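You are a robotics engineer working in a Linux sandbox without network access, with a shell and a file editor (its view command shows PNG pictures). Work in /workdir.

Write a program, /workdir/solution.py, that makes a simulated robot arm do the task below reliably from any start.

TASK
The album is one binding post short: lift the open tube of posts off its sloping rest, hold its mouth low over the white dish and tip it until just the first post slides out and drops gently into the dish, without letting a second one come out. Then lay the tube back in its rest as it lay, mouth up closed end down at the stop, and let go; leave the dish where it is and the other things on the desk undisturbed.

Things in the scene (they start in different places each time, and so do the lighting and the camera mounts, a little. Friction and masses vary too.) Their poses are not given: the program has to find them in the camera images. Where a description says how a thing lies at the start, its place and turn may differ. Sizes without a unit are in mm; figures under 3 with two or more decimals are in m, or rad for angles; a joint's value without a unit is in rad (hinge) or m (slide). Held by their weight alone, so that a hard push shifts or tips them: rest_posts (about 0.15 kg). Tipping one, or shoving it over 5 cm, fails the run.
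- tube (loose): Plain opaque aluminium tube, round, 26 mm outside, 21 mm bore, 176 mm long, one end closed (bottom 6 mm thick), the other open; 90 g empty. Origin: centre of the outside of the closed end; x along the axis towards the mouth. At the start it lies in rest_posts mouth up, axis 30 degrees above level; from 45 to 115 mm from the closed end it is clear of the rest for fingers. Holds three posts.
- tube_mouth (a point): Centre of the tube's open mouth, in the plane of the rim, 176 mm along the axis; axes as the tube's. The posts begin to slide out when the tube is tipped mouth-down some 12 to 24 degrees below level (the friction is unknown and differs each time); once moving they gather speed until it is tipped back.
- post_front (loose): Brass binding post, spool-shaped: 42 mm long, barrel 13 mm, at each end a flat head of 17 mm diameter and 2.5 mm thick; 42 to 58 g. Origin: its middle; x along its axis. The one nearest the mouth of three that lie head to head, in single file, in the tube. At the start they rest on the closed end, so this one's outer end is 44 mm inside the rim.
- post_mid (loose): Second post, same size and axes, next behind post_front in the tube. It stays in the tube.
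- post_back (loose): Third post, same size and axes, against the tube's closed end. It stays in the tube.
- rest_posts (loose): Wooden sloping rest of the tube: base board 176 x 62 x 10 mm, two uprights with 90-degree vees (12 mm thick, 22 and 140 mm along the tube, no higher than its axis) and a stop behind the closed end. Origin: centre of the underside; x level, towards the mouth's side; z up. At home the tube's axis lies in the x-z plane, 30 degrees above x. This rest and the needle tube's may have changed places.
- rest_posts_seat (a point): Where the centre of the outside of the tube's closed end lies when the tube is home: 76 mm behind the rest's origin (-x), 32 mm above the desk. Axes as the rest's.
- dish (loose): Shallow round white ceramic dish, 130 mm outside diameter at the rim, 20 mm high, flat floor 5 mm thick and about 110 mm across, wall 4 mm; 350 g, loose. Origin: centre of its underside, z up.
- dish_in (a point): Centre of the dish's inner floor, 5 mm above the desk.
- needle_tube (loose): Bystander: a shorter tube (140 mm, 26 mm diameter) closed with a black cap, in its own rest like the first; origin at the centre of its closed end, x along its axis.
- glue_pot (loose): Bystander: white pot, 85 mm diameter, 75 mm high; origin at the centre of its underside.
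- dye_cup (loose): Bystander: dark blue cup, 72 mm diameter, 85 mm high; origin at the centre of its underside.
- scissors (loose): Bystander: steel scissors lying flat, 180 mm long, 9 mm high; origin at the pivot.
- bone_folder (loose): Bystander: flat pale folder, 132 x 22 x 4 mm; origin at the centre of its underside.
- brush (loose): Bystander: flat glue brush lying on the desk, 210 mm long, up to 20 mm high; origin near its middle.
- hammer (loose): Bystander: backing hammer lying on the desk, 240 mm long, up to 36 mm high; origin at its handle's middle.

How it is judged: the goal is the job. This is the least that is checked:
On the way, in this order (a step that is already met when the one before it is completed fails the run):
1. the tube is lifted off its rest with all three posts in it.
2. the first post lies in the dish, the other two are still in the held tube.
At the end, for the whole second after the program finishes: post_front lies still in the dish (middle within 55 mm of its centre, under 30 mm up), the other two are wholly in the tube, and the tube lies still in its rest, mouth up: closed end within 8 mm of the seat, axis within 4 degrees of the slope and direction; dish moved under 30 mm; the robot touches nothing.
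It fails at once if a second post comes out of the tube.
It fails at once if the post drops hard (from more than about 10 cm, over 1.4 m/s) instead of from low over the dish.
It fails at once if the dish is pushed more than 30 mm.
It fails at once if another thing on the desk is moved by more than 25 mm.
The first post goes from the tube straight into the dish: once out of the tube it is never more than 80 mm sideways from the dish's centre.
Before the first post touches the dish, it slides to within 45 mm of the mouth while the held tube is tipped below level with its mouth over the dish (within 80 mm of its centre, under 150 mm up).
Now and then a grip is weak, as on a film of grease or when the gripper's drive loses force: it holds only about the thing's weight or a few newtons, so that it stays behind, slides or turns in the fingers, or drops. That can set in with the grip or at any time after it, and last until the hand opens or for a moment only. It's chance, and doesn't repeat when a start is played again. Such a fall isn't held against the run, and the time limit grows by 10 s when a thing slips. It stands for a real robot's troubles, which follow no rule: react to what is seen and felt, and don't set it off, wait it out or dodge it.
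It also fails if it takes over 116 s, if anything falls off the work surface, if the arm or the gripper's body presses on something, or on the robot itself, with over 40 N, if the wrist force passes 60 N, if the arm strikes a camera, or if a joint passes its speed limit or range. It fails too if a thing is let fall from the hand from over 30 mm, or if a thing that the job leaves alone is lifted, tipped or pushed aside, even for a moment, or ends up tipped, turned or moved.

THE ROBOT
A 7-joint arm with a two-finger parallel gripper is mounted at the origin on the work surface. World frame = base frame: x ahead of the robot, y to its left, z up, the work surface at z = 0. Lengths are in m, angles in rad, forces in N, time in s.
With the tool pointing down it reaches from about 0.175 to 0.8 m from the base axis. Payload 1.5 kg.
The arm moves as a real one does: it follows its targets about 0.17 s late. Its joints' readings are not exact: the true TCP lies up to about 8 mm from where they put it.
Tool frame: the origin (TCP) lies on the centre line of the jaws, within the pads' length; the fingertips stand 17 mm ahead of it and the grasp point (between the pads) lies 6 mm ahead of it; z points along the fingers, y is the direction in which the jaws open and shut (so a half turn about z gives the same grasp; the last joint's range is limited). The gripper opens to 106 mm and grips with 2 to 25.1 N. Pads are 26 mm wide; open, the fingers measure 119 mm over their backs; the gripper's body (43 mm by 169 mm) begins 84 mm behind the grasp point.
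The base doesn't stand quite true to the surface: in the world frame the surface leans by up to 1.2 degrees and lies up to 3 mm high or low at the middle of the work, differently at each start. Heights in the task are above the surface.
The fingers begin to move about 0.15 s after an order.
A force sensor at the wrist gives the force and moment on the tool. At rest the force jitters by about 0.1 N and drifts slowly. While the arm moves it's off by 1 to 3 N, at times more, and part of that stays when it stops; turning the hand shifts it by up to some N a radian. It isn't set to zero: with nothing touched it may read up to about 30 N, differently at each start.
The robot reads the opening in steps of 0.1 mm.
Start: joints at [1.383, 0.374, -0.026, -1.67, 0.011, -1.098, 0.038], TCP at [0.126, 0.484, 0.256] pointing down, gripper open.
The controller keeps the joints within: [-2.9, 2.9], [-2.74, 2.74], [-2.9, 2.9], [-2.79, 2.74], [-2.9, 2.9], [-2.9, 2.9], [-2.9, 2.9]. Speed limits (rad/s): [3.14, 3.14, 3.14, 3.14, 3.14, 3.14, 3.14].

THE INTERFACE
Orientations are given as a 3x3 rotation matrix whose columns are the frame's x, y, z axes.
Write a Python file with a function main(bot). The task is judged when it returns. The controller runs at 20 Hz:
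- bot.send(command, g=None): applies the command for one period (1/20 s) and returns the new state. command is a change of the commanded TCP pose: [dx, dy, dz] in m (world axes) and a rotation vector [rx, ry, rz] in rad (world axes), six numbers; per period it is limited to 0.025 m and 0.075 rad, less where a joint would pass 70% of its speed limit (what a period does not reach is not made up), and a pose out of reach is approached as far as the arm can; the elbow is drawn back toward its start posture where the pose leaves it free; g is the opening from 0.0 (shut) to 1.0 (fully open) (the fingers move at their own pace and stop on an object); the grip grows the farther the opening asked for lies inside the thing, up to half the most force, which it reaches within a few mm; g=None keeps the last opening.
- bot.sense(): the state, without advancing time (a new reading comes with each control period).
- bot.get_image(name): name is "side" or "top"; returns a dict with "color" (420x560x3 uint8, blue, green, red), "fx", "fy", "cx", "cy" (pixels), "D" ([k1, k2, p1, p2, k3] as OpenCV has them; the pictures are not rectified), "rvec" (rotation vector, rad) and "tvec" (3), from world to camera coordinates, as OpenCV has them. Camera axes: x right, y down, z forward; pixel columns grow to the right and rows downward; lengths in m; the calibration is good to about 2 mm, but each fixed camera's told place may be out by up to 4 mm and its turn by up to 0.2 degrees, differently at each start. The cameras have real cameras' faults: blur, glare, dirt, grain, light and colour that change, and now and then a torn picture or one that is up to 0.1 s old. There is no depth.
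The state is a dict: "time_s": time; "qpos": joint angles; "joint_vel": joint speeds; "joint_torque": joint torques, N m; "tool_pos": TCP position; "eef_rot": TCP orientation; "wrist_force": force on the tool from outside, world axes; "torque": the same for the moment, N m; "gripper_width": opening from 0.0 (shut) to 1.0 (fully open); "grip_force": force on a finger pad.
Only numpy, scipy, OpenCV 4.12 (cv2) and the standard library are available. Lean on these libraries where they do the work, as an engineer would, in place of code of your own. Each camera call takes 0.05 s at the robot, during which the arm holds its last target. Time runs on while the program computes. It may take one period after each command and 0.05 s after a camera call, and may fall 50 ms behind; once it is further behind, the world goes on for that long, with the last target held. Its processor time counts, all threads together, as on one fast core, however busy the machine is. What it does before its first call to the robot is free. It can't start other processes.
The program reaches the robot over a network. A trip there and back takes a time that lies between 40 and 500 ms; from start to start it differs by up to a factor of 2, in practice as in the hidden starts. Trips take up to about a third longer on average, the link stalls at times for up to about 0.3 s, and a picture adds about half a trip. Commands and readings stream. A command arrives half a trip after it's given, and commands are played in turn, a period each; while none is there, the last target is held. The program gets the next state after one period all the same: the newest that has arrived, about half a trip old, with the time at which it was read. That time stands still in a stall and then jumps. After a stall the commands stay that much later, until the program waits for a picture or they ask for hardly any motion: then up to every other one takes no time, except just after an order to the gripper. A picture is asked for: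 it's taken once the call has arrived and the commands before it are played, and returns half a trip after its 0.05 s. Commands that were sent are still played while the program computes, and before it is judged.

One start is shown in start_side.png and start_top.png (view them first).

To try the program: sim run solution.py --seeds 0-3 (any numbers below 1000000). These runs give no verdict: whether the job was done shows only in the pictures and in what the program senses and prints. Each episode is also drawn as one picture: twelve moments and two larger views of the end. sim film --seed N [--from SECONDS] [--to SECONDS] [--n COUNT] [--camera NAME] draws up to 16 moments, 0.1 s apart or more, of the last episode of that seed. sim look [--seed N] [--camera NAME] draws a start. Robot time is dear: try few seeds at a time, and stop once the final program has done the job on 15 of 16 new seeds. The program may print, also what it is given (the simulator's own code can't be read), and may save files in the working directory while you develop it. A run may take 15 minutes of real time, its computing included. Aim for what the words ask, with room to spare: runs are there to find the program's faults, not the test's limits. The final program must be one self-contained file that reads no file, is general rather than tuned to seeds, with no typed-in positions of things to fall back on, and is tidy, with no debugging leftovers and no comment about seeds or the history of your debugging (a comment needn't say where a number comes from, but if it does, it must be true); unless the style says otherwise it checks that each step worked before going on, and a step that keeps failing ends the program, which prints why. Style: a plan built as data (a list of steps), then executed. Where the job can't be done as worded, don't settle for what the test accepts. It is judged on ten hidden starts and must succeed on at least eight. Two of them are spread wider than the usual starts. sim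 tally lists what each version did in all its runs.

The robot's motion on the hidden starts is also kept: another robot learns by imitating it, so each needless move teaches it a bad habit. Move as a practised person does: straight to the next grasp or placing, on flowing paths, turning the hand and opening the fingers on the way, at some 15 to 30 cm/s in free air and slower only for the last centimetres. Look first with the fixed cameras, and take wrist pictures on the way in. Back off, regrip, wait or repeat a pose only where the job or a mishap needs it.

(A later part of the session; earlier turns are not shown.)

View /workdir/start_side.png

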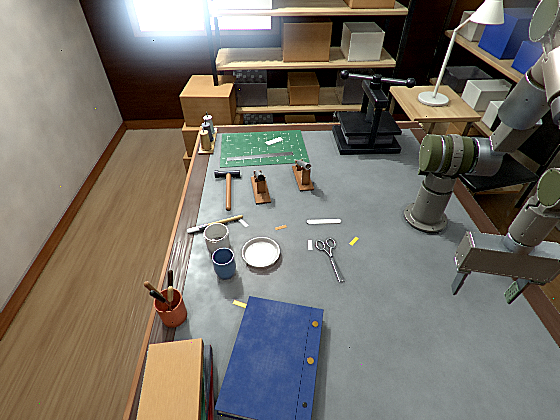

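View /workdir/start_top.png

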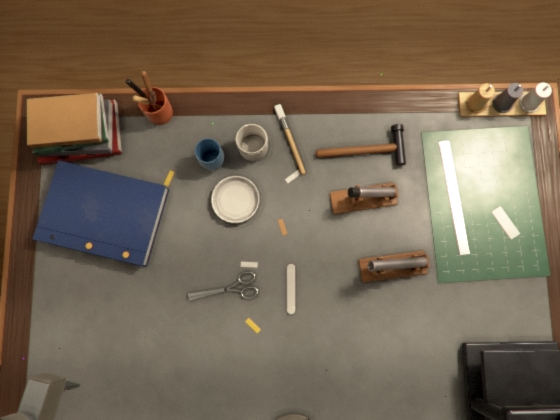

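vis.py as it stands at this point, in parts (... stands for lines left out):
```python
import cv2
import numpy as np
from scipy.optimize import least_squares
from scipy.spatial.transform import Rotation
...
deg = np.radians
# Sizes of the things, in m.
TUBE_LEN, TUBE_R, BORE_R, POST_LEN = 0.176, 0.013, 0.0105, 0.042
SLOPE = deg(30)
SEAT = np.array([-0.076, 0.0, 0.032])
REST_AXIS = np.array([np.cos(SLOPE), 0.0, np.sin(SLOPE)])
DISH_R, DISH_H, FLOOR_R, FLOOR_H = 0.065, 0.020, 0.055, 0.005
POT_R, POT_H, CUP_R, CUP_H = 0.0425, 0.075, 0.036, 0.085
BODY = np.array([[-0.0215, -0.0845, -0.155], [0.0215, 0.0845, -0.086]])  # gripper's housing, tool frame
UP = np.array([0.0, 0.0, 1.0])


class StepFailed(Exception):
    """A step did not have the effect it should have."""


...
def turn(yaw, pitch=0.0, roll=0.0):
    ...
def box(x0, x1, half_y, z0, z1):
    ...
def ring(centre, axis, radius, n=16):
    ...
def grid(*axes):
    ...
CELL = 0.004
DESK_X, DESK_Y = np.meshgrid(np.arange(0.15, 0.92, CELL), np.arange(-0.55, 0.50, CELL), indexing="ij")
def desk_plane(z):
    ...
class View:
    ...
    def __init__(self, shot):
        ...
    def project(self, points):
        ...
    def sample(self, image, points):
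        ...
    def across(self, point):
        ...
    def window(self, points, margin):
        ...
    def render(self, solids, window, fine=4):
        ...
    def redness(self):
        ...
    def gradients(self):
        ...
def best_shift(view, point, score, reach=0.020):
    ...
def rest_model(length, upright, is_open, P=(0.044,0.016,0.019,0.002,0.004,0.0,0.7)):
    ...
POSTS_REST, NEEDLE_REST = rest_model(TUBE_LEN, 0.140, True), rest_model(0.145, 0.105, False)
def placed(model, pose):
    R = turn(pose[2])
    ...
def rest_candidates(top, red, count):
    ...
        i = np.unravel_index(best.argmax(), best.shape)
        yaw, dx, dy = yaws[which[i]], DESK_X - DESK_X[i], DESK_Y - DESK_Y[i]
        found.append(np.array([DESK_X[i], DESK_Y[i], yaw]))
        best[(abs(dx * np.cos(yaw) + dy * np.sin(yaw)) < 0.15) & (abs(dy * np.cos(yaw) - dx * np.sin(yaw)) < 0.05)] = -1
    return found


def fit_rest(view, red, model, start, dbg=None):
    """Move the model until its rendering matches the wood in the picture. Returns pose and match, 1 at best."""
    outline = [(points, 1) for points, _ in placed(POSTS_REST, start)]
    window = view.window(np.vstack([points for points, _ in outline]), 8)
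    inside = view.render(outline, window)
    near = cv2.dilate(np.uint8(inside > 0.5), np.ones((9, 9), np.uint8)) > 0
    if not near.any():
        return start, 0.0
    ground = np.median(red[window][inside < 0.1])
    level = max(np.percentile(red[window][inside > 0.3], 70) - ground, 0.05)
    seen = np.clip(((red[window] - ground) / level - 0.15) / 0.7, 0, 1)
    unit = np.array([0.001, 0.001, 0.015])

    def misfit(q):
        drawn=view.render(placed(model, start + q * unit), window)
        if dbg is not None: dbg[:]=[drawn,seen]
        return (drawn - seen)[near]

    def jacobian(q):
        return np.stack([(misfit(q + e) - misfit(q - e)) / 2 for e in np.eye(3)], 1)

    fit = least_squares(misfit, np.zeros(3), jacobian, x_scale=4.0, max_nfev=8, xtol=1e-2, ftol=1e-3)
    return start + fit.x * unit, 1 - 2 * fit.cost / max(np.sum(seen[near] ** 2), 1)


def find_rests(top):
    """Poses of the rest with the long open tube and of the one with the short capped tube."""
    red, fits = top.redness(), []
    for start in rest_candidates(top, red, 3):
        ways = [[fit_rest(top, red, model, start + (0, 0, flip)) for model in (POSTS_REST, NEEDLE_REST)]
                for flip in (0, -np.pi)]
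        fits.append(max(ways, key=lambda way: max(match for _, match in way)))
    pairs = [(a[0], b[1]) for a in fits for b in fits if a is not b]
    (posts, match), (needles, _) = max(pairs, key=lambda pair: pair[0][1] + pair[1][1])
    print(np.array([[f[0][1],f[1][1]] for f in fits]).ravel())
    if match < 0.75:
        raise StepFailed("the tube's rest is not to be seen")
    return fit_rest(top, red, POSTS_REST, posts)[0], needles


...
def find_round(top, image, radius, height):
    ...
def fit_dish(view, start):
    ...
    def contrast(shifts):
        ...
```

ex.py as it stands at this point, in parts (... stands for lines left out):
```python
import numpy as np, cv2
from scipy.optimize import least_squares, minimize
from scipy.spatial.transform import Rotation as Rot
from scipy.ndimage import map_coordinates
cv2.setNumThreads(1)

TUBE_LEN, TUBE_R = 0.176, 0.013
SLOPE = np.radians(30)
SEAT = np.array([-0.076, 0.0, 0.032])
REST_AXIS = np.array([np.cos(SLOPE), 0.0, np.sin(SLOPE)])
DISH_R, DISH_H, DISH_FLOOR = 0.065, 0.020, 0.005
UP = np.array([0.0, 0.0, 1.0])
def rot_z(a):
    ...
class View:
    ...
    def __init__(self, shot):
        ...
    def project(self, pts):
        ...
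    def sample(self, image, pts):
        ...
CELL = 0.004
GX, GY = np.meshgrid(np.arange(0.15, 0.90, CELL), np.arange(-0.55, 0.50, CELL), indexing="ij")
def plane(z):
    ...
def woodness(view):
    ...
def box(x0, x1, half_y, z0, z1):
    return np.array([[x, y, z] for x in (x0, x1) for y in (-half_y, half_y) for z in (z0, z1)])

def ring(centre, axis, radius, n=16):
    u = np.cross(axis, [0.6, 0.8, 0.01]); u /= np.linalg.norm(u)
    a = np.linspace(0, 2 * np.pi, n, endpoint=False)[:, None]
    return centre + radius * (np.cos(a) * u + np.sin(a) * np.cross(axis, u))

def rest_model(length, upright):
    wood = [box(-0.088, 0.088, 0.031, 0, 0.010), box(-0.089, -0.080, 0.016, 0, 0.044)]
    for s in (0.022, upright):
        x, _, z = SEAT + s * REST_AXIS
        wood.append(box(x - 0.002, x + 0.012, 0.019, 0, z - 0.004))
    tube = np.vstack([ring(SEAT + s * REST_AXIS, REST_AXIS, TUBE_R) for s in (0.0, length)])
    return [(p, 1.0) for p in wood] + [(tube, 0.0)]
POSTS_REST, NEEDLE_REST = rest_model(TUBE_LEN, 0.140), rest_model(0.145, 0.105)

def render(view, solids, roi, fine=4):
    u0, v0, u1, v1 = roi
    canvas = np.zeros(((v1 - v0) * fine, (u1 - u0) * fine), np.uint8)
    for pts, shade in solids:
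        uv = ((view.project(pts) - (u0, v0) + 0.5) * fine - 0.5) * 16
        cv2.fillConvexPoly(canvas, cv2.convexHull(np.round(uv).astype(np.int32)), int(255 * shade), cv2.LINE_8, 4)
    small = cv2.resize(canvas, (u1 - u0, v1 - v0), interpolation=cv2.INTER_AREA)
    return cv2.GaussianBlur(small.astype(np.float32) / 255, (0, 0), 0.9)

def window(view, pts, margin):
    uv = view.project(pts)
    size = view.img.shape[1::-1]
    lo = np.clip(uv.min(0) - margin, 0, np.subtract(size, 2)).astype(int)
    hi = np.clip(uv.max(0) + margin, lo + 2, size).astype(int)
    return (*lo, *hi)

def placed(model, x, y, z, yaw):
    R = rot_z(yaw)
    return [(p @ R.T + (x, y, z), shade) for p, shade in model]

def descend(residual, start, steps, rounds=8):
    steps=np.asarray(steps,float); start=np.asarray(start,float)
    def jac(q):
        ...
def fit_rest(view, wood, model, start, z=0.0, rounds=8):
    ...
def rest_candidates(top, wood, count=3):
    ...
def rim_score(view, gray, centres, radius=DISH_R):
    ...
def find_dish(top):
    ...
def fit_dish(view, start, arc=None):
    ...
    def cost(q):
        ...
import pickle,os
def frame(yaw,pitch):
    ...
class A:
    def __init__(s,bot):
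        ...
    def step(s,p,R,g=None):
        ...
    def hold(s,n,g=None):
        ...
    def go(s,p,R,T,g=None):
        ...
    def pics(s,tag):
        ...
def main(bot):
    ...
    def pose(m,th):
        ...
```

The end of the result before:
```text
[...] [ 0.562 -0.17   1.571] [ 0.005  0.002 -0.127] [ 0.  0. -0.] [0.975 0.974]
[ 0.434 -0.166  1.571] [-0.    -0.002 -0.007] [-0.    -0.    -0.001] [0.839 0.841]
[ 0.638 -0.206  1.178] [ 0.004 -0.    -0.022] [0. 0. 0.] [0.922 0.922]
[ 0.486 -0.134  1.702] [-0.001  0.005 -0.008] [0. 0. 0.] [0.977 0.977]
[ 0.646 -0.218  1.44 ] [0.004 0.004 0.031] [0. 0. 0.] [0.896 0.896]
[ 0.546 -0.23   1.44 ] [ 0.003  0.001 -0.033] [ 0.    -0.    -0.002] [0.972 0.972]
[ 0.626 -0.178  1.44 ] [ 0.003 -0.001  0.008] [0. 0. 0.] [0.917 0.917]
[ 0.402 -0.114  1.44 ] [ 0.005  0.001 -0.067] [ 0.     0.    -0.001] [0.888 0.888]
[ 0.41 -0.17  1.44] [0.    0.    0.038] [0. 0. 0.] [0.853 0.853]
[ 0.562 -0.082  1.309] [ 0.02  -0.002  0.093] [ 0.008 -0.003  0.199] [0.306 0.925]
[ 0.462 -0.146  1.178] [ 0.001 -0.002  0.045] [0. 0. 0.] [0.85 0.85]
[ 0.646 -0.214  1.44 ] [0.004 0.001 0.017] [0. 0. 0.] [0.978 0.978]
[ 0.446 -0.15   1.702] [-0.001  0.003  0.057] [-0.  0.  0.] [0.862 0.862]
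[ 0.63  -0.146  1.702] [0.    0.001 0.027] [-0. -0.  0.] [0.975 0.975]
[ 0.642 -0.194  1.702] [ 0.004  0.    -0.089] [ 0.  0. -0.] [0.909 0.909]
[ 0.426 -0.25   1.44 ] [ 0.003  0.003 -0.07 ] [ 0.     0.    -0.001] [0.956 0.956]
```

```bash
cd /workdir; python3 - <<'E'
s=open('vis.py').read()
s=s.replace('''    fit = least_squares(misfit, np.zeros(3), jacobian, x_scale=4.0, max_nfev=8, xtol=1e-2, ftol=1e-3)
''','''    sideways = np.array([-np.sin(start[2]), np.cos(start[2]), 0])
    first = min((mm * sideways for mm in (-18, -9, 0, 9, 18)), key=lambda q: np.sum(misfit(q) ** 2))
    fit = least_squares(misfit, first, jacobian, x_scale=4.0, max_nfev=8, xtol=1e-2, ftol=1e-3)
''').replace("np.ones((9, 9), np.uint8)","np.ones((13, 13), np.uint8)")
open('vis.py','w').write(s)
E
python3 t6.py
```

View /workdir/a.png

```text
[0.862 0.961 0.962 0.892 0.55  0.534]
    [ 0.576 -0.235  1.76 ] [  2.139  -8.656 -15.655] 0.92 dish [0.643 0.095 0.02 ] [ 3.376 -1.774  1.664] [1.    0.754 0.707] [0.782 0.114] [0.766 0.226] [0.936 0.997 0.838]
[0.916 0.95  0.976 0.898 0.487 0.464]
    [ 0.502 -0.257  1.353] [-4.975  0.35  11.679] 0.94 dish [0.553 0.126 0.02 ] [-6.053 -1.386  1.583] [1.    0.505 0.779] [0.794 0.082] [0.79  0.282] [0.966 1.    0.606]
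[0.842 0.931 0.965 0.907 0.62  0.605]
    [ 0.548 -0.204  1.348] [ 2.312  7.963 30.171] 0.92 dish [0.542 0.183 0.02 ] [ 0.603  2.362 -1.819] [1.    0.664 0.851] [0.746 0.074] [0.714 0.23 ] [1.    1.    0.756]
[0.918 0.958 0.963 0.884 0.507 0.437]
    [ 0.461 -0.075  1.38 ] [ 3.046 -3.208  4.563] 0.91 dish [0.504 0.099 0.02 ] [ 3.061  0.547 -0.944] [0.986 0.559 0.769] [0.746 0.09 ] [0.75  0.262] [0.974 0.994 0.773]
[0.973 0.933 0.863 0.958 0.462 0.443]
    [ 0.667 -0.145  1.463] [ 2.106  1.504 24.849] 0.9 dish [0.564 0.147 0.021] [ 0.266  0.177 -0.151] [1.    0.742 0.342] [0.778 0.106] [0.718 0.21 ] [1.    1.    0.688]
[0.837 0.941 0.969 0.912 0.547 0.543]
    [ 0.654 -0.151  1.607] [-1.314 -0.533  5.872] 0.94 dish [0.558 0.085 0.02 ] [-0.392  1.856 -1.704] [0.891 0.514 0.74 ] [0.746 0.074] [0.762 0.254] [0.987 0.884 0.539]
[0.836 0.925 0.978 0.922 0.606 0.582]
    [ 0.666 -0.094  1.632] [ 0.259 -1.157  1.897] 0.92 dish [0.455 0.094 0.02 ] [ 0.504  0.123 -0.209] [1.    0.578 0.725] [0.778 0.09 ] [0.754 0.23 ] [0.949 0.995 0.503]
[0.85  0.944 0.92  0.859 0.543 0.515]
    [ 0.609 -0.086  1.683] [-3.28   7.782  2.829] 0.86 dish [0.479 0.082 0.02 ] [-3.132  4.015 -3.104] [1.    0.739 0.8  ] [0.798 0.138] [0.734 0.238] [0.952 1.    0.428]
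[0.975 0.916 0.839 0.934 0.567 0.544]
    [ 0.567 -0.168  1.444] [ 2.706 -1.515 16.84 ] 0.9 dish [0.675 0.13  0.019] [ 0.857 -1.574  1.337] [0.998 0.648 0.748] [0.806 0.07 ] [0.75  0.226] [0.815 0.95  0.488]
[0.922 0.96  0.977 0.89  0.616 0.597]
    [ 0.485 -0.129  1.693] [ -3.222  -7.872 -17.354] 0.92 dish [0.47  0.133 0.02 ] [-2.167 -1.812  1.893] [1.    0.593 0.675] [0.738 0.074] [0.758 0.254] [0.956 0.999 0.462]
[0.896 0.946 0.972 0.891 0.564 0.525]
    [ 0.549 -0.229  1.406] [-0.919  5.211  6.12 ] 0.93 dish [0.597 0.091 0.02 ] [-1.697  3.085 -2.582] [1.    0.7   0.805] [0.778 0.078] [0.73  0.238] [0.985 0.999 0.438]
[0.913 0.959 0.888 0.739 0.458 0.472]
    [ 0.407 -0.113  1.372] [ 8.823 -0.953 -7.302] 0.93 dish [0.561 0.163 0.02 ] [ 8.42   1.181 -1.423] [0.996 0.618 0.551] [0.786 0.114] [0.742 0.238] [0.9   0.947 0.434]
[0.853 0.953 0.941 0.851 0.568 0.564]
    [ 0.583 -0.085  1.433] [ 0.616 -6.977 17.378] 0.78 dish [0.426 0.208 0.02 ] [ 0.759  0.084 -0.205] [1.   0.65 0.77] [0.79 0.11] [0.782 0.238] [0.964 1.    0.43 ]
[0.85  0.957 0.978 0.926 0.472 0.435]
    [ 0.65  -0.213  1.457] [-5.449 -1.707 19.14 ] 0.93 dish [0.429 0.131 0.02 ] [-5.8   -1.948  2.808] [1.    0.529 0.822] [0.802 0.078] [0.794 0.262] [1.    0.981 0.421]
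[0.862 0.964 0.975 0.892 0.468 0.437]
    [ 0.63  -0.145  1.729] [ 3.664 -8.808 -9.353] 0.9 dish [0.387 0.181 0.02 ] [ 5.401 -0.798 -0.709] [1.    0.578 0.693] [0.766 0.094] [0.738 0.25 ] [0.993 1.    0.422]
[0.909 0.955 0.956 0.893 0.536 0.514]
    [ 0.429 -0.247  1.369] [-1.693  3.381  6.901] 0.89 dish [0.495 0.17  0.02 ] [-1.466  0.726 -0.37 ] [0.975 0.618 0.782] [0.742 0.078] [0.738 0.198] [1.    1.    0.421]
0 [[959. 962. 961. 956. 948.]
 [906. 908. 907. 901. 891.]]
1 [[959. 961. 961. 960. 958.]
 [902. 905. 907. 902. 891.]]
2 [[960. 961. 961. 957. 951.]
 [908. 909. 907. 900. 887.]]
4 [[960. 960. 961. 961. 961.]
 [906. 907. 907. 908. 908.]]
5 [[961. 961. 961. 960. 959.]
 [907. 907. 907. 907. 906.]]
```

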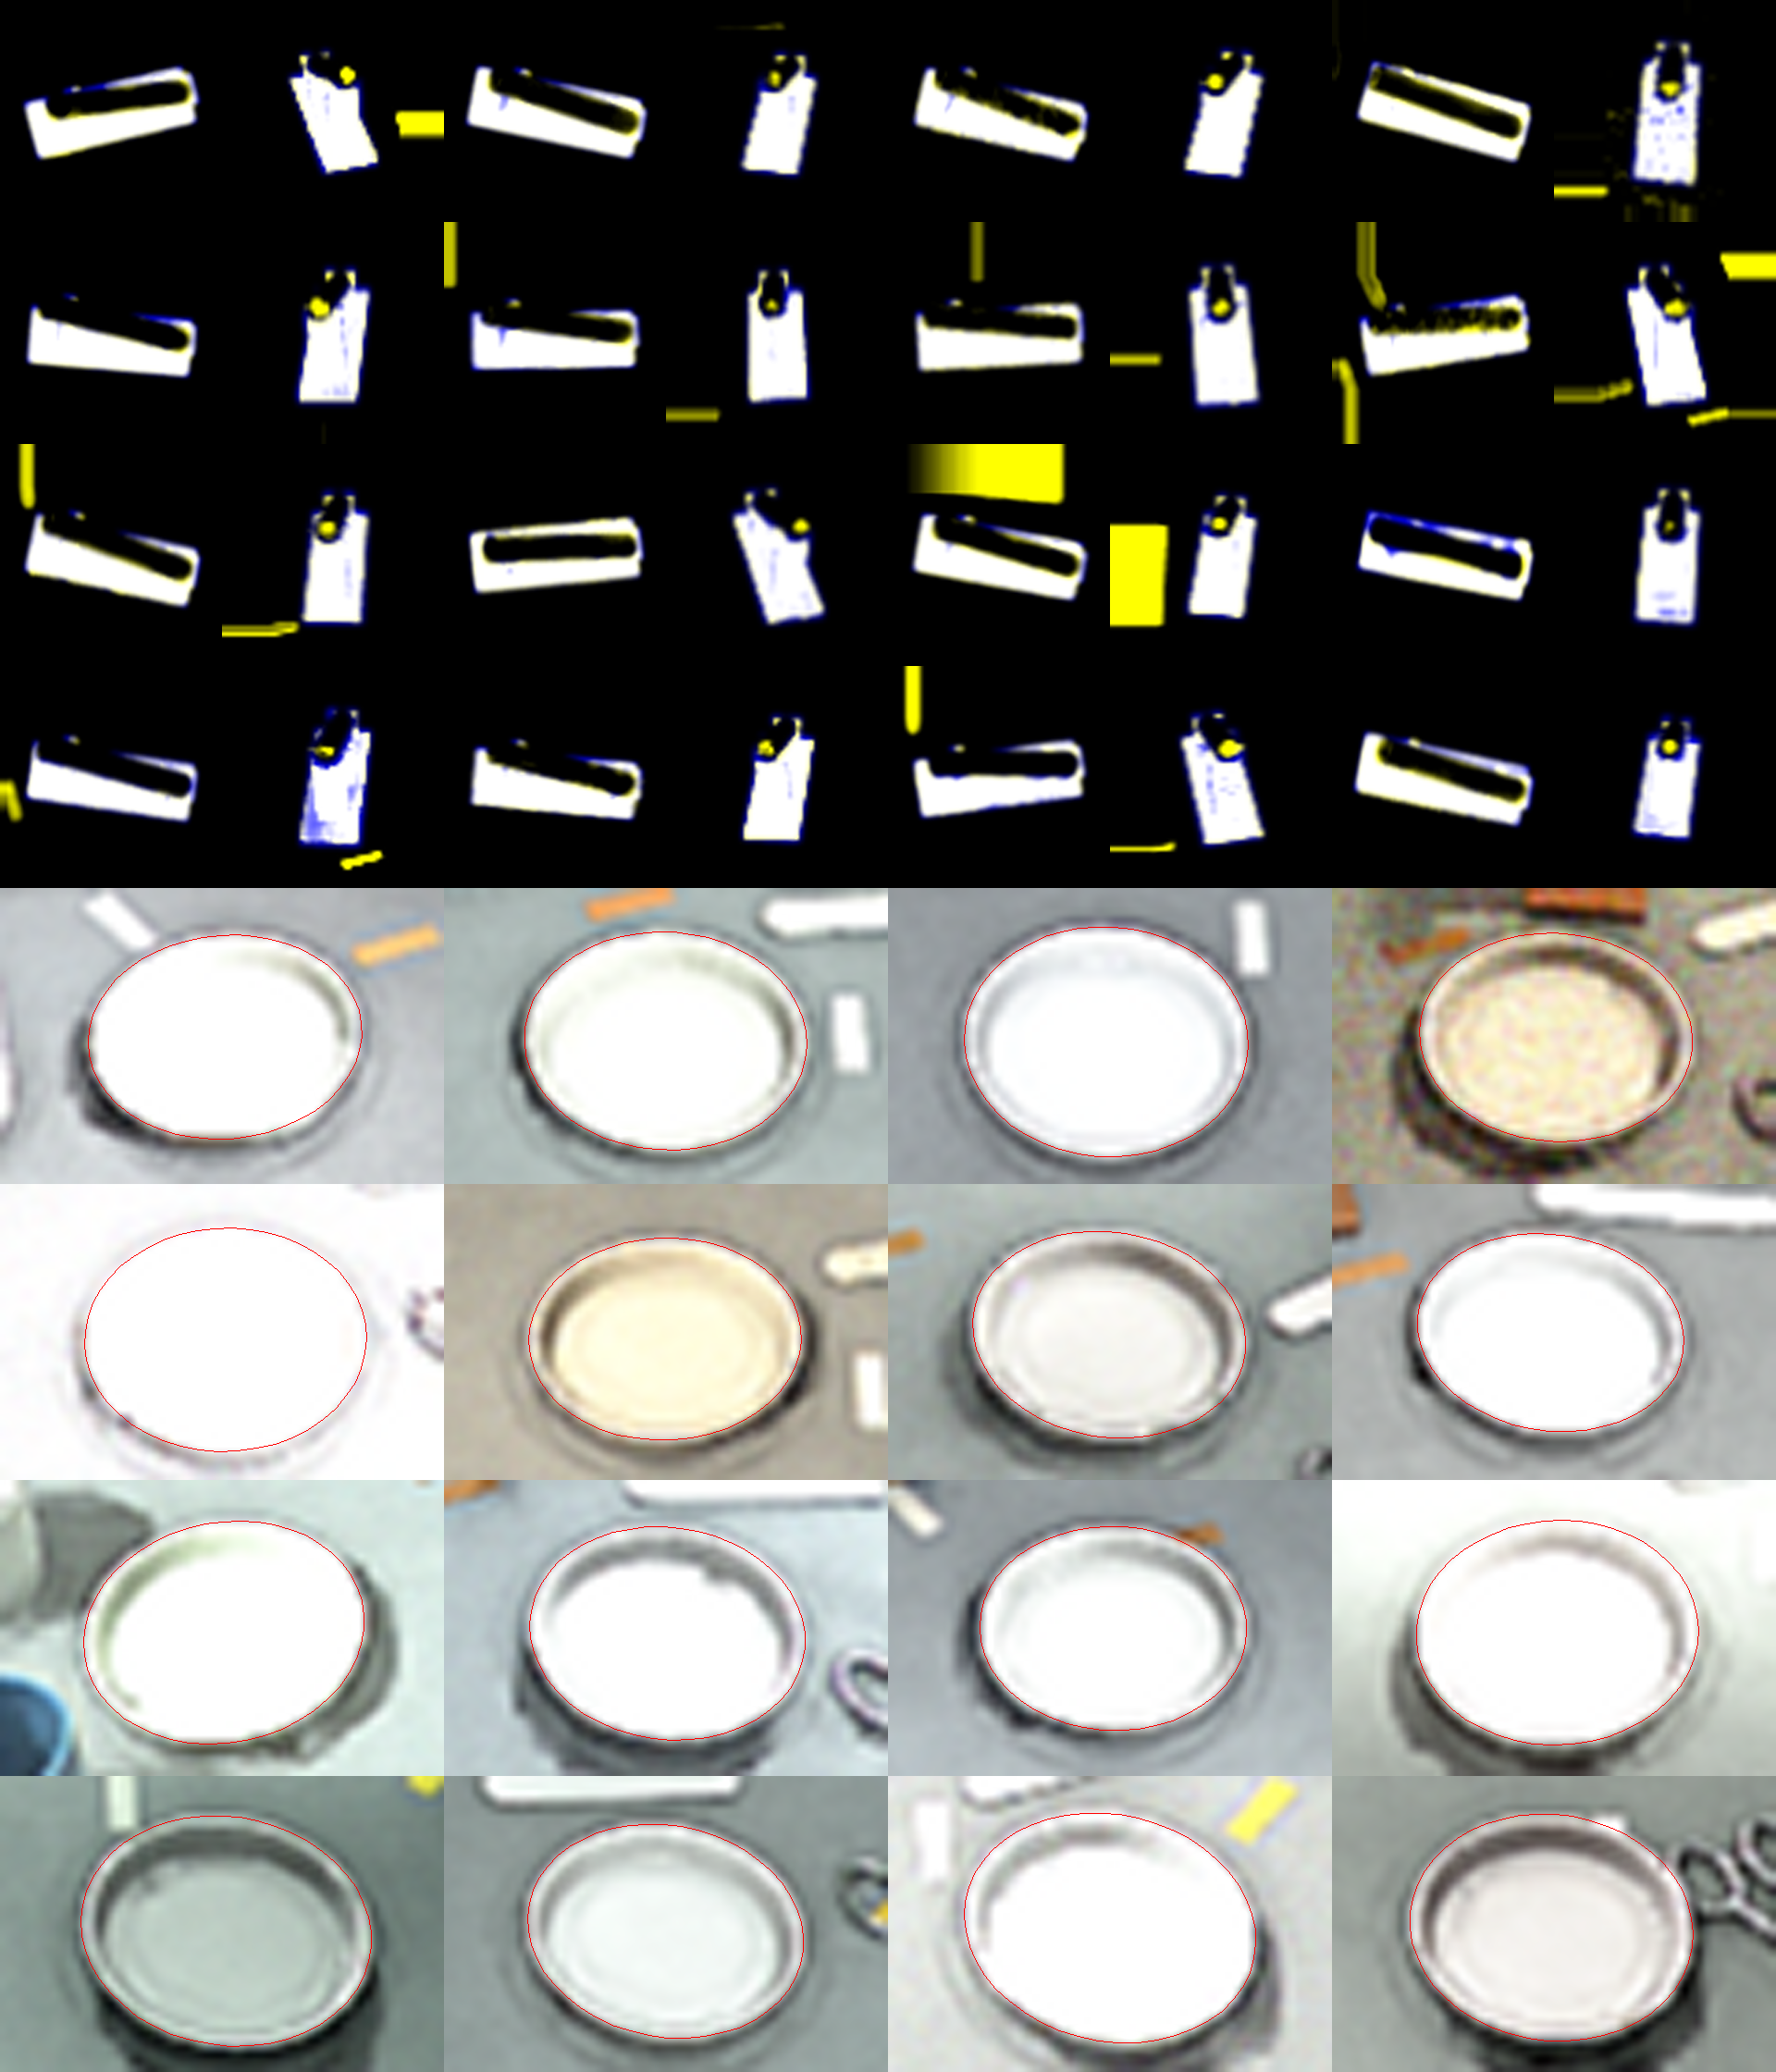

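```bash
cd /workdir; python3 - <<'E'
s=open('vis.py').read()
a=s.index('def rest_model'); b=s.index('def placed')
s=s[:a]+'''def rest_model(length, upright):
    """Solids of a rest with its tube, shaded 1 where they are wood."""
    stop = box(-0.008, 0, 0.016, -0.020, 0.010) @ turn(0, SLOPE).T + SEAT
    solids = [(box(-0.088, 0.088, 0.031, 0, 0.010), 1), (stop, 1)]
    for x, _, z in (SEAT + s * REST_AXIS for s in (0.022, upright)):
        solids.append((box(x - 0.002, x + 0.010, 0.017, 0, z - 0.005), 1))
    tube = np.vstack([ring(SEAT + s * REST_AXIS, REST_AXIS, TUBE_R) for s in (0, length)])
    return solids + [(tube, 0)]


POSTS_REST, NEEDLE_REST = rest_model(TUBE_LEN, 0.140), rest_model(0.145, 0.105)


'''+s[b:]
s=s.replace(", dbg=None","").replace('''        drawn=view.render(placed(model, start + q * unit), window)
        if dbg is not None: dbg[:]=[drawn,seen]
        return (drawn - seen)[near]
''','''        return (view.render(placed(model, start + q * unit), window) - seen)[near]
''').replace("    print(np.array([[f[0][1],f[1][1]] for f in fits]).ravel())\n","")
s=s.replace("from scipy.optimize","from scipy.ndimage import convolve1d\nfrom scipy.optimize")
s=s.replace("BODY = np.array([[-0.0215, -0.0845, -0.155], [0.0215, 0.0845, -0.086]])  # gripper's housing, tool frame\n","""
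# The hand frame lies at the grasp point: x along the pads' width towards the mouth, z up the fingers.
GRASP_AHEAD, JAW_SPAN = 0.006, 0.106
HOUSING = np.array([[-0.0215, -0.0845, 0.092], [0.0215, 0.0845, 0.161]])
""")
open('vis.py','w').write(s)
E
cat > body.py <<'E'


# ---------------------------------------------------------------- the hand, the tube in it, the post

def edge_contrast(gradients, ends):
    """Contrast (0 to 1) across each short line piece; ends has shape (poses, pieces, 2, 2), in pixels."""
    d = ends[..., 1, :] - ends[..., 0, :]
    d /= np.linalg.norm(d, axis=-1, keepdims=True) + 1e-9
    u = np.linspace(0.125, 0.875, 4)[:, None]
    uv = np.float32(ends[..., :1, :] * (1 - u) + ends[..., 1:, :] * u)
    gx, gy = (cv2.remap(g, uv.reshape(len(uv), -1, 2), None, cv2.INTER_LINEAR).reshape(*uv.shape[:-1], 3).mean(-2)
              for g in gradients)
    across = np.linalg.norm(gx * d[..., 1:] - gy * d[..., :1], axis=-1)
    along = np.linalg.norm(gx * d[..., :1] + gy * d[..., 1:], axis=-1)
    contrast = np.maximum(across - along, 0)
    return contrast / (contrast + 0.7)


def fit_hand(view, hand):
    """Where the gripper's housing is seen relative to where the joints put it: shift, and contrast."""
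    R = turn(*hand[3:])
    eye = R.T @ (view.eye - hand[:3])
    facing = np.array([eye < HOUSING[0], eye > HOUSING[1]])
    pieces, weights = [], []
    for k, count, weight in ((0, 2, 2), (1, 8, 1), (2, 3, 2)):
        i, j = (k + 1) % 3, (k + 2) % 3
        for a, b in np.ndindex(2, 2):
            if facing[a, i] or facing[b, j]:
                line = np.linspace(*HOUSING, count + 1)
                line[:, i], line[:, j] = HOUSING[a, i], HOUSING[b, j]
                pieces += zip(line[:-1], line[1:])
                weights += [weight] * count
    centre = hand[:3] + R @ HOUSING.mean(0)
    ends = view.project(np.array(pieces) @ R.T + hand[:3])
    weights = weights * np.linalg.norm(ends[:, 1] - ends[:, 0], axis=-1)
    gradients = view.gradients()

    def contrast(shifts):
        moved = view.project(centre + shifts) - view.project(centre)
        return edge_contrast(gradients, ends + moved[:, None, None]) @ weights / weights.sum()

    return best_shift(view, centre, contrast, 0.0175)


def brass_patches(view, dish):
    """Pixel lists of the brass-coloured patches seen against the dish."""
    rim = ring(dish + DISH_H * UP, UP, DISH_R - 0.003, 32)
    window = view.window(rim, 2)
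    inside = view.render([(rim, 1)], window) > 0.5
    b, g, r = cv2.split(cv2.GaussianBlur(view.img[window], (0, 0), 0.6))
    yellow = (0.7 * r + 0.3 * g - b) / (r + g + b + 30)
    count, labels = cv2.connectedComponents(np.uint8(inside & (yellow - np.median(yellow[inside]) > 0.08)))
    return [np.argwhere(labels == i)[:, ::-1] + (window[1].start, window[0].start) for i in range(1, count)]


class Survey:
    """Least-squares fusion of sightings of the rest, the dish and the hand near each of them.

    At each of the two sites the unknowns are the thing's place and the errors of both cameras and of the arm.
    Seeing thing and hand in the same camera cancels that camera's error.
    """

    def __init__(self):
        self.names = [(site, what) for site in ("rest", "dish") for what in ("thing", "top", "side", "arm")]
        self.rows = {}
        for what in ("top", "side", "arm"):
            self.tell(("size", what), np.eye(3), {("rest", what): 0.5, ("dish", what): 0.5}, np.zeros(3), 0.0035)
            self.tell(("change", what), np.eye(3), {("rest", what): 1, ("dish", what): -1}, np.zeros(3), 0.0015)
        self.tell("height", UP[None], {("rest", "thing"): 0.5, ("dish", "thing"): 0.5}, np.zeros(3), 0.003)
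        self.tell("lean", UP[None], {("rest", "thing"): 1, ("dish", "thing"): -1}, np.zeros(3), 0.003)

    def tell(self, key, axes, terms, value, sigma):
        """Along axes, the weighted sum of the unknowns in terms equals value."""
        axes = axes / np.reshape(sigma, (-1, 1))
        self.rows[key] = np.hstack([terms.get(name, 0) * axes for name in self.names]), axes @ value

    def saw(self, site, what, camera, axes, value, sigma):
        self.tell((site, what, camera), axes, {(site, what): 1, (site, camera): 1}, value, sigma)

    def solve(self):
        A, b = np.vstack([a for a, _ in self.rows.values()]), np.hstack([v for _, v in self.rows.values()])
        start = np.linalg.lstsq(A, b, rcond=None)[0]
        fit = least_squares(lambda x: A @ x - b, start, lambda x: A, loss="huber", f_scale=2.0, x_scale=0.001)
        return dict(zip(self.names, fit.x.reshape(-1, 3)))

    def place(self, site):
        """The thing's origin in the arm's own readings."""
        x = self.solve()
        return x[site, "thing"] - x[site, "arm"]

    def shift(self, site, camera):
        """What to add to a place in the arm's readings to get it as the camera sees it."""
        x = self.solve()
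        return x[site, "arm"] + x[site, camera]


# ---------------------------------------------------------------- the arm

PERIOD = 0.05
FAST, SLOW, CREEP = 0.27, 0.10, 0.04  # m/s
SWING = 0.25  # m of path that one radian of the hand's turn counts for


class Arm:
    """Streams smooth paths of hand poses (x, y, z, yaw, pitch, roll) and watches the grip."""

    def __init__(self, bot):
        self.bot, self.state = bot, bot.sense()
        self.hand_in_tool = np.diag([1.0, -1.0, -1.0])
        self.pose = np.zeros(6)
        self.pose = self.measured()
        self.holding = False

    def measured(self):
        R = self.state["eef_rot"] @ self.hand_in_tool
        yaw, dip, roll = Rotation.from_matrix(R).as_euler("ZYX")
        yaw += 2 * np.pi * np.round((self.pose[3] - yaw) / (2 * np.pi))
        return np.r_[self.state["tool_pos"] - GRASP_AHEAD * R[:, 2], yaw, -dip, roll]

    def opening(self):
        return self.state["gripper_width"] * JAW_SPAN

    def face(self, goal):
        """Of the two equal ways to hold the hand at goal, take the nearer one that the last joint can reach."""
        swing = np.arctan2(goal[1], goal[0]) - np.arctan2(self.pose[1], self.pose[0])

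        def cost(half_turns):
            change = goal[3] - self.pose[3] - half_turns * np.pi
            return abs(change) + 10 * max(abs(self.state["qpos"][6] + swing - change - 0.8 * np.sin(goal[4])) - 2.7, 0) * 10

        half_turns = min(range(-2, 3), key=cost)
        self.pose[3] += half_turns * np.pi
        if half_turns % 2:
            self.hand_in_tool = self.hand_in_tool @ np.diag([-1.0, -1.0, 1.0])
            self.pose[4:] *= -1

    def step(self, pose, opening=None):
        old, new = turn(*self.pose[3:]), turn(*pose[3:])
        move = pose[:3] - self.pose[:3] + GRASP_AHEAD * (new[:, 2] - old[:, 2])
        command = np.r_[move, Rotation.from_matrix(new @ old.T).as_rotvec()]
        self.state = self.bot.send(command, None if opening is None else opening / JAW_SPAN)
        self.pose = np.array(pose)
        if self.holding and self.opening() < TUBE_R:
            self.holding = False
            raise StepFailed("the tube has left the fingers")

    def hold(self, seconds, until=lambda: False):
        for _ in range(round(seconds / PERIOD)):
            if until():
                return True
            self.step(self.pose)
        return until()

    def path(self, legs, blend):
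        """One pose per period through legs of (pose, speed), with corners and speeds blended over blend seconds."""
        poses = np.array([self.pose] + [pose for pose, _ in legs])
        d = np.diff(poses, axis=0)
        lengths = np.maximum(np.linalg.norm(d[:, :3], axis=1), SWING * np.linalg.norm(d[:, 3:], axis=1))
        times = np.r_[0, np.cumsum(lengths / [speed for _, speed in legs])]
        half = round(blend / PERIOD / 2)
        clock = np.arange(1 - half, times[-1] / PERIOD + half + 1) * PERIOD
        straight = np.stack([np.interp(clock, times, column) for column in poses.T], 1)
        kernel = np.hanning(2 * half + 3)[1:-1]
        return convolve1d(straight, kernel / kernel.sum(), axis=0, mode="nearest")

    def move(self, *legs, blend=0.4, opening=None, until=lambda: False):
        """Follow the legs; returns whether until() cut the move short."""
        for pose in self.path(legs, blend):
            self.step(pose, opening)
            if until():
                return True
        return False

    def look(self, *cameras):
        """Pictures with the arm at rest; the commanded pose is brought into line with the readings."""
        self.hold(0.2)
        views = {name: View(self.bot.get_image(name)) for name in cameras}
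        self.state = self.bot.sense()
        return views


# ---------------------------------------------------------------- the job

GRIP_AT, GRIP_DEPTH = 0.095, 0.002  # along the tube from its closed end; its axis above the grasp point
CLEAR_OPENING = 0.060
CRUISE_HEIGHT, CRUISE_PITCH = 0.160, deg(10)
GAP, LIP_HEIGHT = 0.034, 0.009  # from the lower lip of the mouth to the dish's wall, and to its floor
LIP = np.array([TUBE_LEN, 0.0, -BORE_R])
SAFE_TIP, MOST_TIP, TIP_RATE = deg(7), deg(32), deg(7)


def raised(pose, height, pitch=None):
    return np.r_[pose[:2], pose[2] + height, pose[3], pose[4] if pitch is None else pitch, pose[5]]


class Job:
    """What is known about the scene, and the steps that act on it."""

    def __init__(self, bot):
        self.arm, self.survey = Arm(bot), Survey()
        self.rest = self.dish = self.rest_yaw = self.pour_yaw = self.obstacles = None
        self.tail, self.tilt = np.array([-GRIP_AT, 0.0, GRIP_DEPTH]), 0.0  # the tube in the hand frame
        self.gap = GAP

    # Hand poses that put the tube where it is wanted.

    def hand_for(self, point, place, yaw, pitch):
        in_hand = self.tail + turn(0, self.tilt) @ point
        return np.r_[place - turn(yaw, pitch - self.tilt) @ in_hand, yaw, pitch - self.tilt, 0]

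    def home(self, along=0.0, off=0.0):
        place = self.rest + turn(self.rest_yaw) @ SEAT + turn(self.rest_yaw, SLOPE) @ (along, 0, off)
        return self.hand_for(np.zeros(3), place, self.rest_yaw, SLOPE)

    def pour(self, tip, up=0.0, back=0.0, yaw=None):
        yaw = self.pour_yaw if yaw is None else yaw
        lip = self.dish + turn(yaw) @ (FLOOR_R - self.gap - back, 0, FLOOR_H + LIP_HEIGHT + up)
        return self.hand_for(LIP, lip, yaw, -tip)

    def tube_point(self, hand, point):
        return hand[:3] + turn(*hand[3:]) @ (self.tail + turn(0, self.tilt) @ point)

    # Keeping clear of the other things.

    def clearance(self, poses):
        """Least distance from the tube and the hand to the obstacles, upright cylinders (x, y, radius, top)."""
        tube = self.tail + np.linspace(0, TUBE_LEN, 9)[:, None] * turn(0, self.tilt)[:, 0]
        hand = grid([0], [0], [0.005, 0.04]), grid([0], np.linspace(-0.07, 0.07, 5), [0.105])
        points, radii = np.vstack([tube, *hand]), np.r_[[TUBE_R] * 9, [0.022] * 2, [0.028] * 5]
        poses = np.asarray(poses)
        frames = Rotation.from_euler("ZYX", poses[:, 3:] * (1, -1, 1)).as_matrix()
        world = (poses[:, None, :3] + points @ frames.transpose(0, 2, 1))[:, :, None]
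        beside = np.linalg.norm(world[..., :2] - self.obstacles[:, :2], axis=-1) - self.obstacles[:, 2]
        above = world[..., 2] - self.obstacles[:, 3]
        return (np.hypot(np.maximum(beside, 0), np.maximum(above, 0)) - radii[:, None]).min()

    def choose_pour_yaw(self):
        def cost(yaw):
            poses = [self.pour(SAFE_TIP, yaw=yaw), self.pour(MOST_TIP, yaw=yaw), self.pour(0, 0.03, 0.025, yaw)]
            return abs(yaw - self.rest_yaw) + 100 * max(0.025 - self.clearance(poses), 0)

        self.pour_yaw = min(self.rest_yaw + deg(np.arange(-70, 71, 5)), key=cost)

    def route(self, over_dish):
        """Two poses, from the rest's side to the dish's, between which the tube crosses at cruising height."""
        first = self.home()
        first[2], first[4] = self.rest[2] + CRUISE_HEIGHT, CRUISE_PITCH - self.tilt
        first[:2] += 0.015 * turn(self.rest_yaw)[:2, 0]
        for share in np.linspace(0.3, 1, 8):
            second = first + share * (over_dish - first)
            second[2] = first[2]
            if self.clearance(np.linspace(second, over_dish, 12)) > 0.022:
                break
        return first, second

    # Seeing the hand.

    def sight_hand(self, site):
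        views = self.arm.look("side", "top")
        hand = self.arm.pose = self.arm.measured()
        R = turn(*hand[3:])
        for name, view in views.items():
            shift, contrast = fit_hand(view, hand)
            LOG(site, name, shift * 1e3, contrast)
            if contrast > 0.25:
                across = view.across(hand[:3] + R @ HOUSING.mean(0))
                c, s = across @ R[:, 1] / np.linalg.norm(across @ R[:, 1])
                axes = np.array([[c, s], [-s, c]]) @ across
                sigma = np.array([0.0015, 0.001]) * max(0.6 / contrast, 1) ** 2
                self.survey.saw(site, "arm", name, axes, shift, sigma)
        return views

    # The steps.

    def find_things(self):
        top, side = (View(self.arm.bot.get_image(name)) for name in ("top", "side"))
        posts, needles = find_rests(top)
        light = np.log(cv2.GaussianBlur(top.img, (0, 0), 0.7) + 10)
        rim, share = find_round(top, light.mean(2), DISH_R, DISH_H)
        if share < 0.6:
            raise StepFailed("the dish is not to be seen")
        yaws = []
        for name, view in (("top", top), ("side", side)):
            pose, match = fit_rest(view, view.redness(), POSTS_REST, posts)
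            if match > 0.7:
                place = np.r_[pose[:2], 0]
                self.survey.saw("rest", "thing", name, view.across(place), place, 0.001)
                yaws.append(pose[2])
            seen, contrast = fit_dish(view, rim)
            if contrast > 0.2:
                self.survey.saw("dish", "thing", name, view.across(seen), seen - DISH_H * UP, 0.001)
        self.rest, self.dish = self.survey.place("rest"), self.survey.place("dish")
        self.rest_yaw = np.mean([posts[2]] + yaws)

        pot, _ = find_round(top, light.mean(2), POT_R, POT_H)
        cup, _ = find_round(top, light[..., 0] - light[..., 2], CUP_R, CUP_H)
        obstacles = [(*pot[:2], POT_R, POT_H), (*cup[:2], CUP_R, CUP_H)]
        for pose, length, rise in ((posts, 0.145, 0.0), (needles, 0.140, 0.016)):
            for s in np.linspace(0, length, 7):
                x, y, z = turn(pose[2]) @ (SEAT + s * REST_AXIS)
                obstacles.append((pose[0] + x, pose[1] + y, 0.020, z + rise))
        self.obstacles = np.array(obstacles)
        self.choose_pour_yaw()
        LOG(self.rest, self.dish, np.degrees([self.rest_yaw, self.pour_yaw]))

    def reach(self):
        hover = self.home(off=0.035)
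        self.arm.face(hover)
        above = self.home(off=0.035)
        above[2] = self.rest[2] + 0.185
        above[:2] += 0.02 * (self.arm.pose - above)[:2] / np.linalg.norm((self.arm.pose - above)[:2])
        self.arm.move((above, FAST), (hover, 0.7 * FAST), blend=0.6, opening=CLEAR_OPENING)
        self.sight_hand("rest")
        old = self.rest
        self.rest = self.survey.place("rest")
        LOG("rest corr", (self.rest - old) * 1e3)

    def grasp(self):
        arm = self.arm
        arm.move((self.home(), SLOW))
        for opening in np.linspace(CLEAR_OPENING, 0.024, 7)[1:]:
            arm.step(arm.pose, opening)
        arm.step(arm.pose, 0.0)
        arm.hold(1.5, until=lambda: arm.state["grip_force"] > 8)
        if abs(arm.opening() - 2 * TUBE_R) > 0.003:
            raise StepFailed("the fingers did not close on the tube")
        arm.holding = True
        seat = self.rest + turn(self.rest_yaw) @ SEAT
        hand = arm.measured()
        LOG("grasp err", (hand - arm.pose) * 1e3)

    def lift(self):
        self.arm.move((raised(self.arm.pose, 0.020), SLOW), blend=0.3)
        self.arm.look("side", "top")

    def carry(self):
        self.dish = self.survey.place("dish")
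        hover = self.pour(deg(4), up=0.022)
        first, second = self.route(hover)
        self.arm.move((first, 0.8 * FAST), (second, FAST), (hover, 0.7 * FAST), blend=0.5)
        self.sight_hand("dish")
        old = self.dish
        self.dish = self.survey.place("dish")
        LOG("dish corr", (self.dish - old) * 1e3)

    def tip(self):
        arm, history = self.arm, []

        def slid():
            """The posts' run down the tube is a step in the wrist's moment, over the trend from tipping."""
            pitch, now = arm.measured()[4], arm.state["time_s"]
            moment = arm.state["torque"] @ turn(self.pour_yaw)[:, 1] - 1.55 * np.sin(pitch)
            history.append((now, moment))
            earlier = [m for t, m in history if 0.6 < now - t < 1.3]
            return len(earlier) > 4 and min(m for _, m in history[-3:]) - np.median(earlier) > 0.06

        legs = [(self.pour(tip), SWING * TIP_RATE) for tip in np.linspace(deg(14), MOST_TIP, 7)]
        moved = arm.move((self.pour(deg(11), up=0.001), CREEP), *legs, until=slid) or arm.hold(1.0, until=slid)
        LOG("slid", moved, np.degrees(arm.pose[4]))
        arm.hold(0.2)
        DBG(arm)

    def draw_back(self):
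        arm = self.arm
        tips = np.linspace(-(arm.pose[4] + self.tilt), SAFE_TIP, 5)[1:]
        legs = [(self.pour(tip, up), SLOW) for tip, up in zip(tips, np.linspace(0.001, 0.004, 4))]
        arm.move(*legs, (self.pour(deg(6), 0.008, 0.018), CREEP), (self.pour(0, 0.028, 0.028), SLOW), blend=0.3)
        side = arm.look("side")["side"]
        shift = self.survey.shift("dish", "side")
        mouth = side.project(self.tube_point(arm.measured(), (TUBE_LEN, 0, 0)) + shift)
        LOG([(len(p), np.linalg.norm(p - mouth, axis=1).min().round(1)) for p in brass_patches(side, self.dish + shift)])

    def bring_back(self):
        first, second = self.route(self.arm.pose)
        self.arm.move((second, 0.7 * FAST), (first, FAST), (raised(self.home(0.002), 0.022), 0.6 * FAST), blend=0.5)
        self.arm.look("side", "top")
        self.arm.pose = self.arm.measured()

    def lay_down(self):
        arm = self.arm
        arm.move((raised(self.home(0.002), 0.004), SLOW), (self.home(0.001), CREEP), blend=0.3)
        arm.hold(0.15)
        arm.holding = False
        for opening in np.linspace(0.026, CLEAR_OPENING, 6):
            arm.step(arm.pose, opening)
        if not arm.hold(1.5, until=lambda: arm.opening() > 0.04):
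            raise StepFailed("the fingers did not open")

    def withdraw(self):
        self.arm.move((self.home(off=0.08), 0.7 * FAST))
        self.arm.look("side", "top")


def main(bot):
    job = Job(bot)
    for step in (job.find_things, job.reach, job.grasp, job.lift, job.carry, job.tip, job.draw_back, job.bring_back, job.lay_down, job.withdraw):
        TAG(step.__name__)
        step()
E
cat > dev.py <<'E'


import pickle, os, traceback
np.set_printoptions(precision=3, suppress=True, linewidth=200)
REC = dict(log=[], ims=[], tag='')
def TAG(t): REC['tag'] = t
def LOG(*a): print(REC['tag'], *[round(float(x), 2) if isinstance(x, (float, np.floating)) else x for x in a])
def DBG(arm): arm.look('side')
class Rec:
    def __init__(s, bot): s.bot = bot
    def sense(s): return s.bot.sense()
    def send(s, c, g=None):
        st = s.bot.send(c, g); REC['log'].append(dict(st, tag=REC['tag'], pose=REC['job'].arm.pose.copy(), g=g)); return st
    def get_image(s, n):
        im = s.bot.get_image(n); j = REC['job']
        REC['ims'].append(dict(tag=REC['tag'], name=n, im=im, s=s.bot.sense(), tail=j.tail.copy(), tilt=j.tilt, M=j.arm.hand_in_tool)); return im
_init = Job.__init__
def _i(s, bot): _init(s, bot); REC['job'] = s
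Job.__init__ = _i
_main = main
def main(bot):
    try: _main(Rec(bot))
    except Exception: print(traceback.format_exc())
    j = REC.pop('job'); REC.update(rest=j.rest, dish=j.dish, ry=j.rest_yaw, py=j.pour_yaw, rows=j.survey.rows)
    key = '%05d' % (abs(REC['ims'][0]['im']['tvec'][2]) * 1e6 % 1e5)
    pickle.dump(REC, open('data/r_%s.pkl' % key, 'wb')); print('rec', key)
E
cat vis.py body.py dev.py > ex.py; sim run ex.py --seeds 0-1; sim run ex.py --seeds 4
```

```text
seed 0: ran (27.78 s, 0.46 s of it while the program computed)
  peaks (forces smoothed over 0.04 s; joint_speed as a share of its limit): {'wrist_N': 3.21, 'joint_speed': 0.47}
  printed:
    find_things [ 0.5   -0.257  0.   ] [0.55  0.125 0.001] [77.648 77.648]
    reach rest side [-3.485  0.777 -0.707] 0.78
    reach rest top [-0.457 -3.625  0.88 ] 0.37
    reach rest corr [1.471 2.968 2.742]
    grasp grasp err [ 0.069 -0.169 -0.228 -0.375 -0.228 -0.125]
    carry dish side [ 1.943 -1.814  1.785] 0.58
    carry dish top [ 4.927 -2.529  0.761] 0.33
    carry dish corr [-3.506  1.15  -1.128]
    tip slid True -24.21
    draw_back [(14, np.float64(0.7)), (37, np.float64(11.5))]
    rec 94830
seed 1: ran (23.61 s, 0.44 s of it while the program computed)
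  peaks (forces smoothed over 0.04 s; joint_speed as a share of its limit): {'wrist_N': 12.87, 'joint_speed': 0.44}
  printed:
    find_things [ 0.577 -0.237  0.002] [0.645 0.094 0.   ] [100.756 100.756]
    reach rest side [-3.819 -0.551  1.195] 0.71
    reach rest top [-2.24   2.244 -1.122] 0.2
    reach rest corr [ 4.298 -0.969  0.87 ]
    grasp grasp err [ 0.229  0.138 -0.513 -0.247 -0.054 -0.189]
    carry dish side [-1.717 -2.568  2.951] 0.54
    carry dish top [-2.18  -0.404 -0.631] 0.39
    carry dish corr [-0.943  2.349 -1.051]
    tip slid True -14.07
    draw_back []
    rec 22183
seed 0 drawn, picture: /workdir/pics/film_19_0.png
seed 1 drawn, picture: /workdir/pics/film_19_1.png
2 run
seed 4: ran (23.57 s, 0.35 s of it while the program computed)
  peaks (forces smoothed over 0.04 s; joint_speed as a share of its limit): {'wrist_N': 3.38, 'joint_speed': 0.49}
  printed:
    find_things [ 0.463 -0.077  0.001] [ 0.505  0.099 -0.001] [ 79.132 104.132]
    reach rest side [ 1.974 -0.299 -0.118] 0.6
    reach rest top [-4.667 -5.077  0.03 ] 0.32
    reach rest corr [0.413 3.201 2.922]
    grasp grasp err [ 0.375 -0.255 -0.15  -0.375 -0.483 -0.789]
    carry dish side [ 3.472 -0.429 -0.119] 0.69
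    carry dish top [ 7.862 -4.839  1.128] 0.32
    carry dish corr [-1.974  0.832  0.459]
    tip slid True -21.76
    draw_back [(1, np.float64(3.8)), (4, np.float64(7.9)), (6, np.float64(0.2)), (1, np.float64(9.4)), (37, np.float64(11.0))]
    rec 26131
seed 4 drawn, picture: /workdir/pics/film_20_4.png
1 run
```

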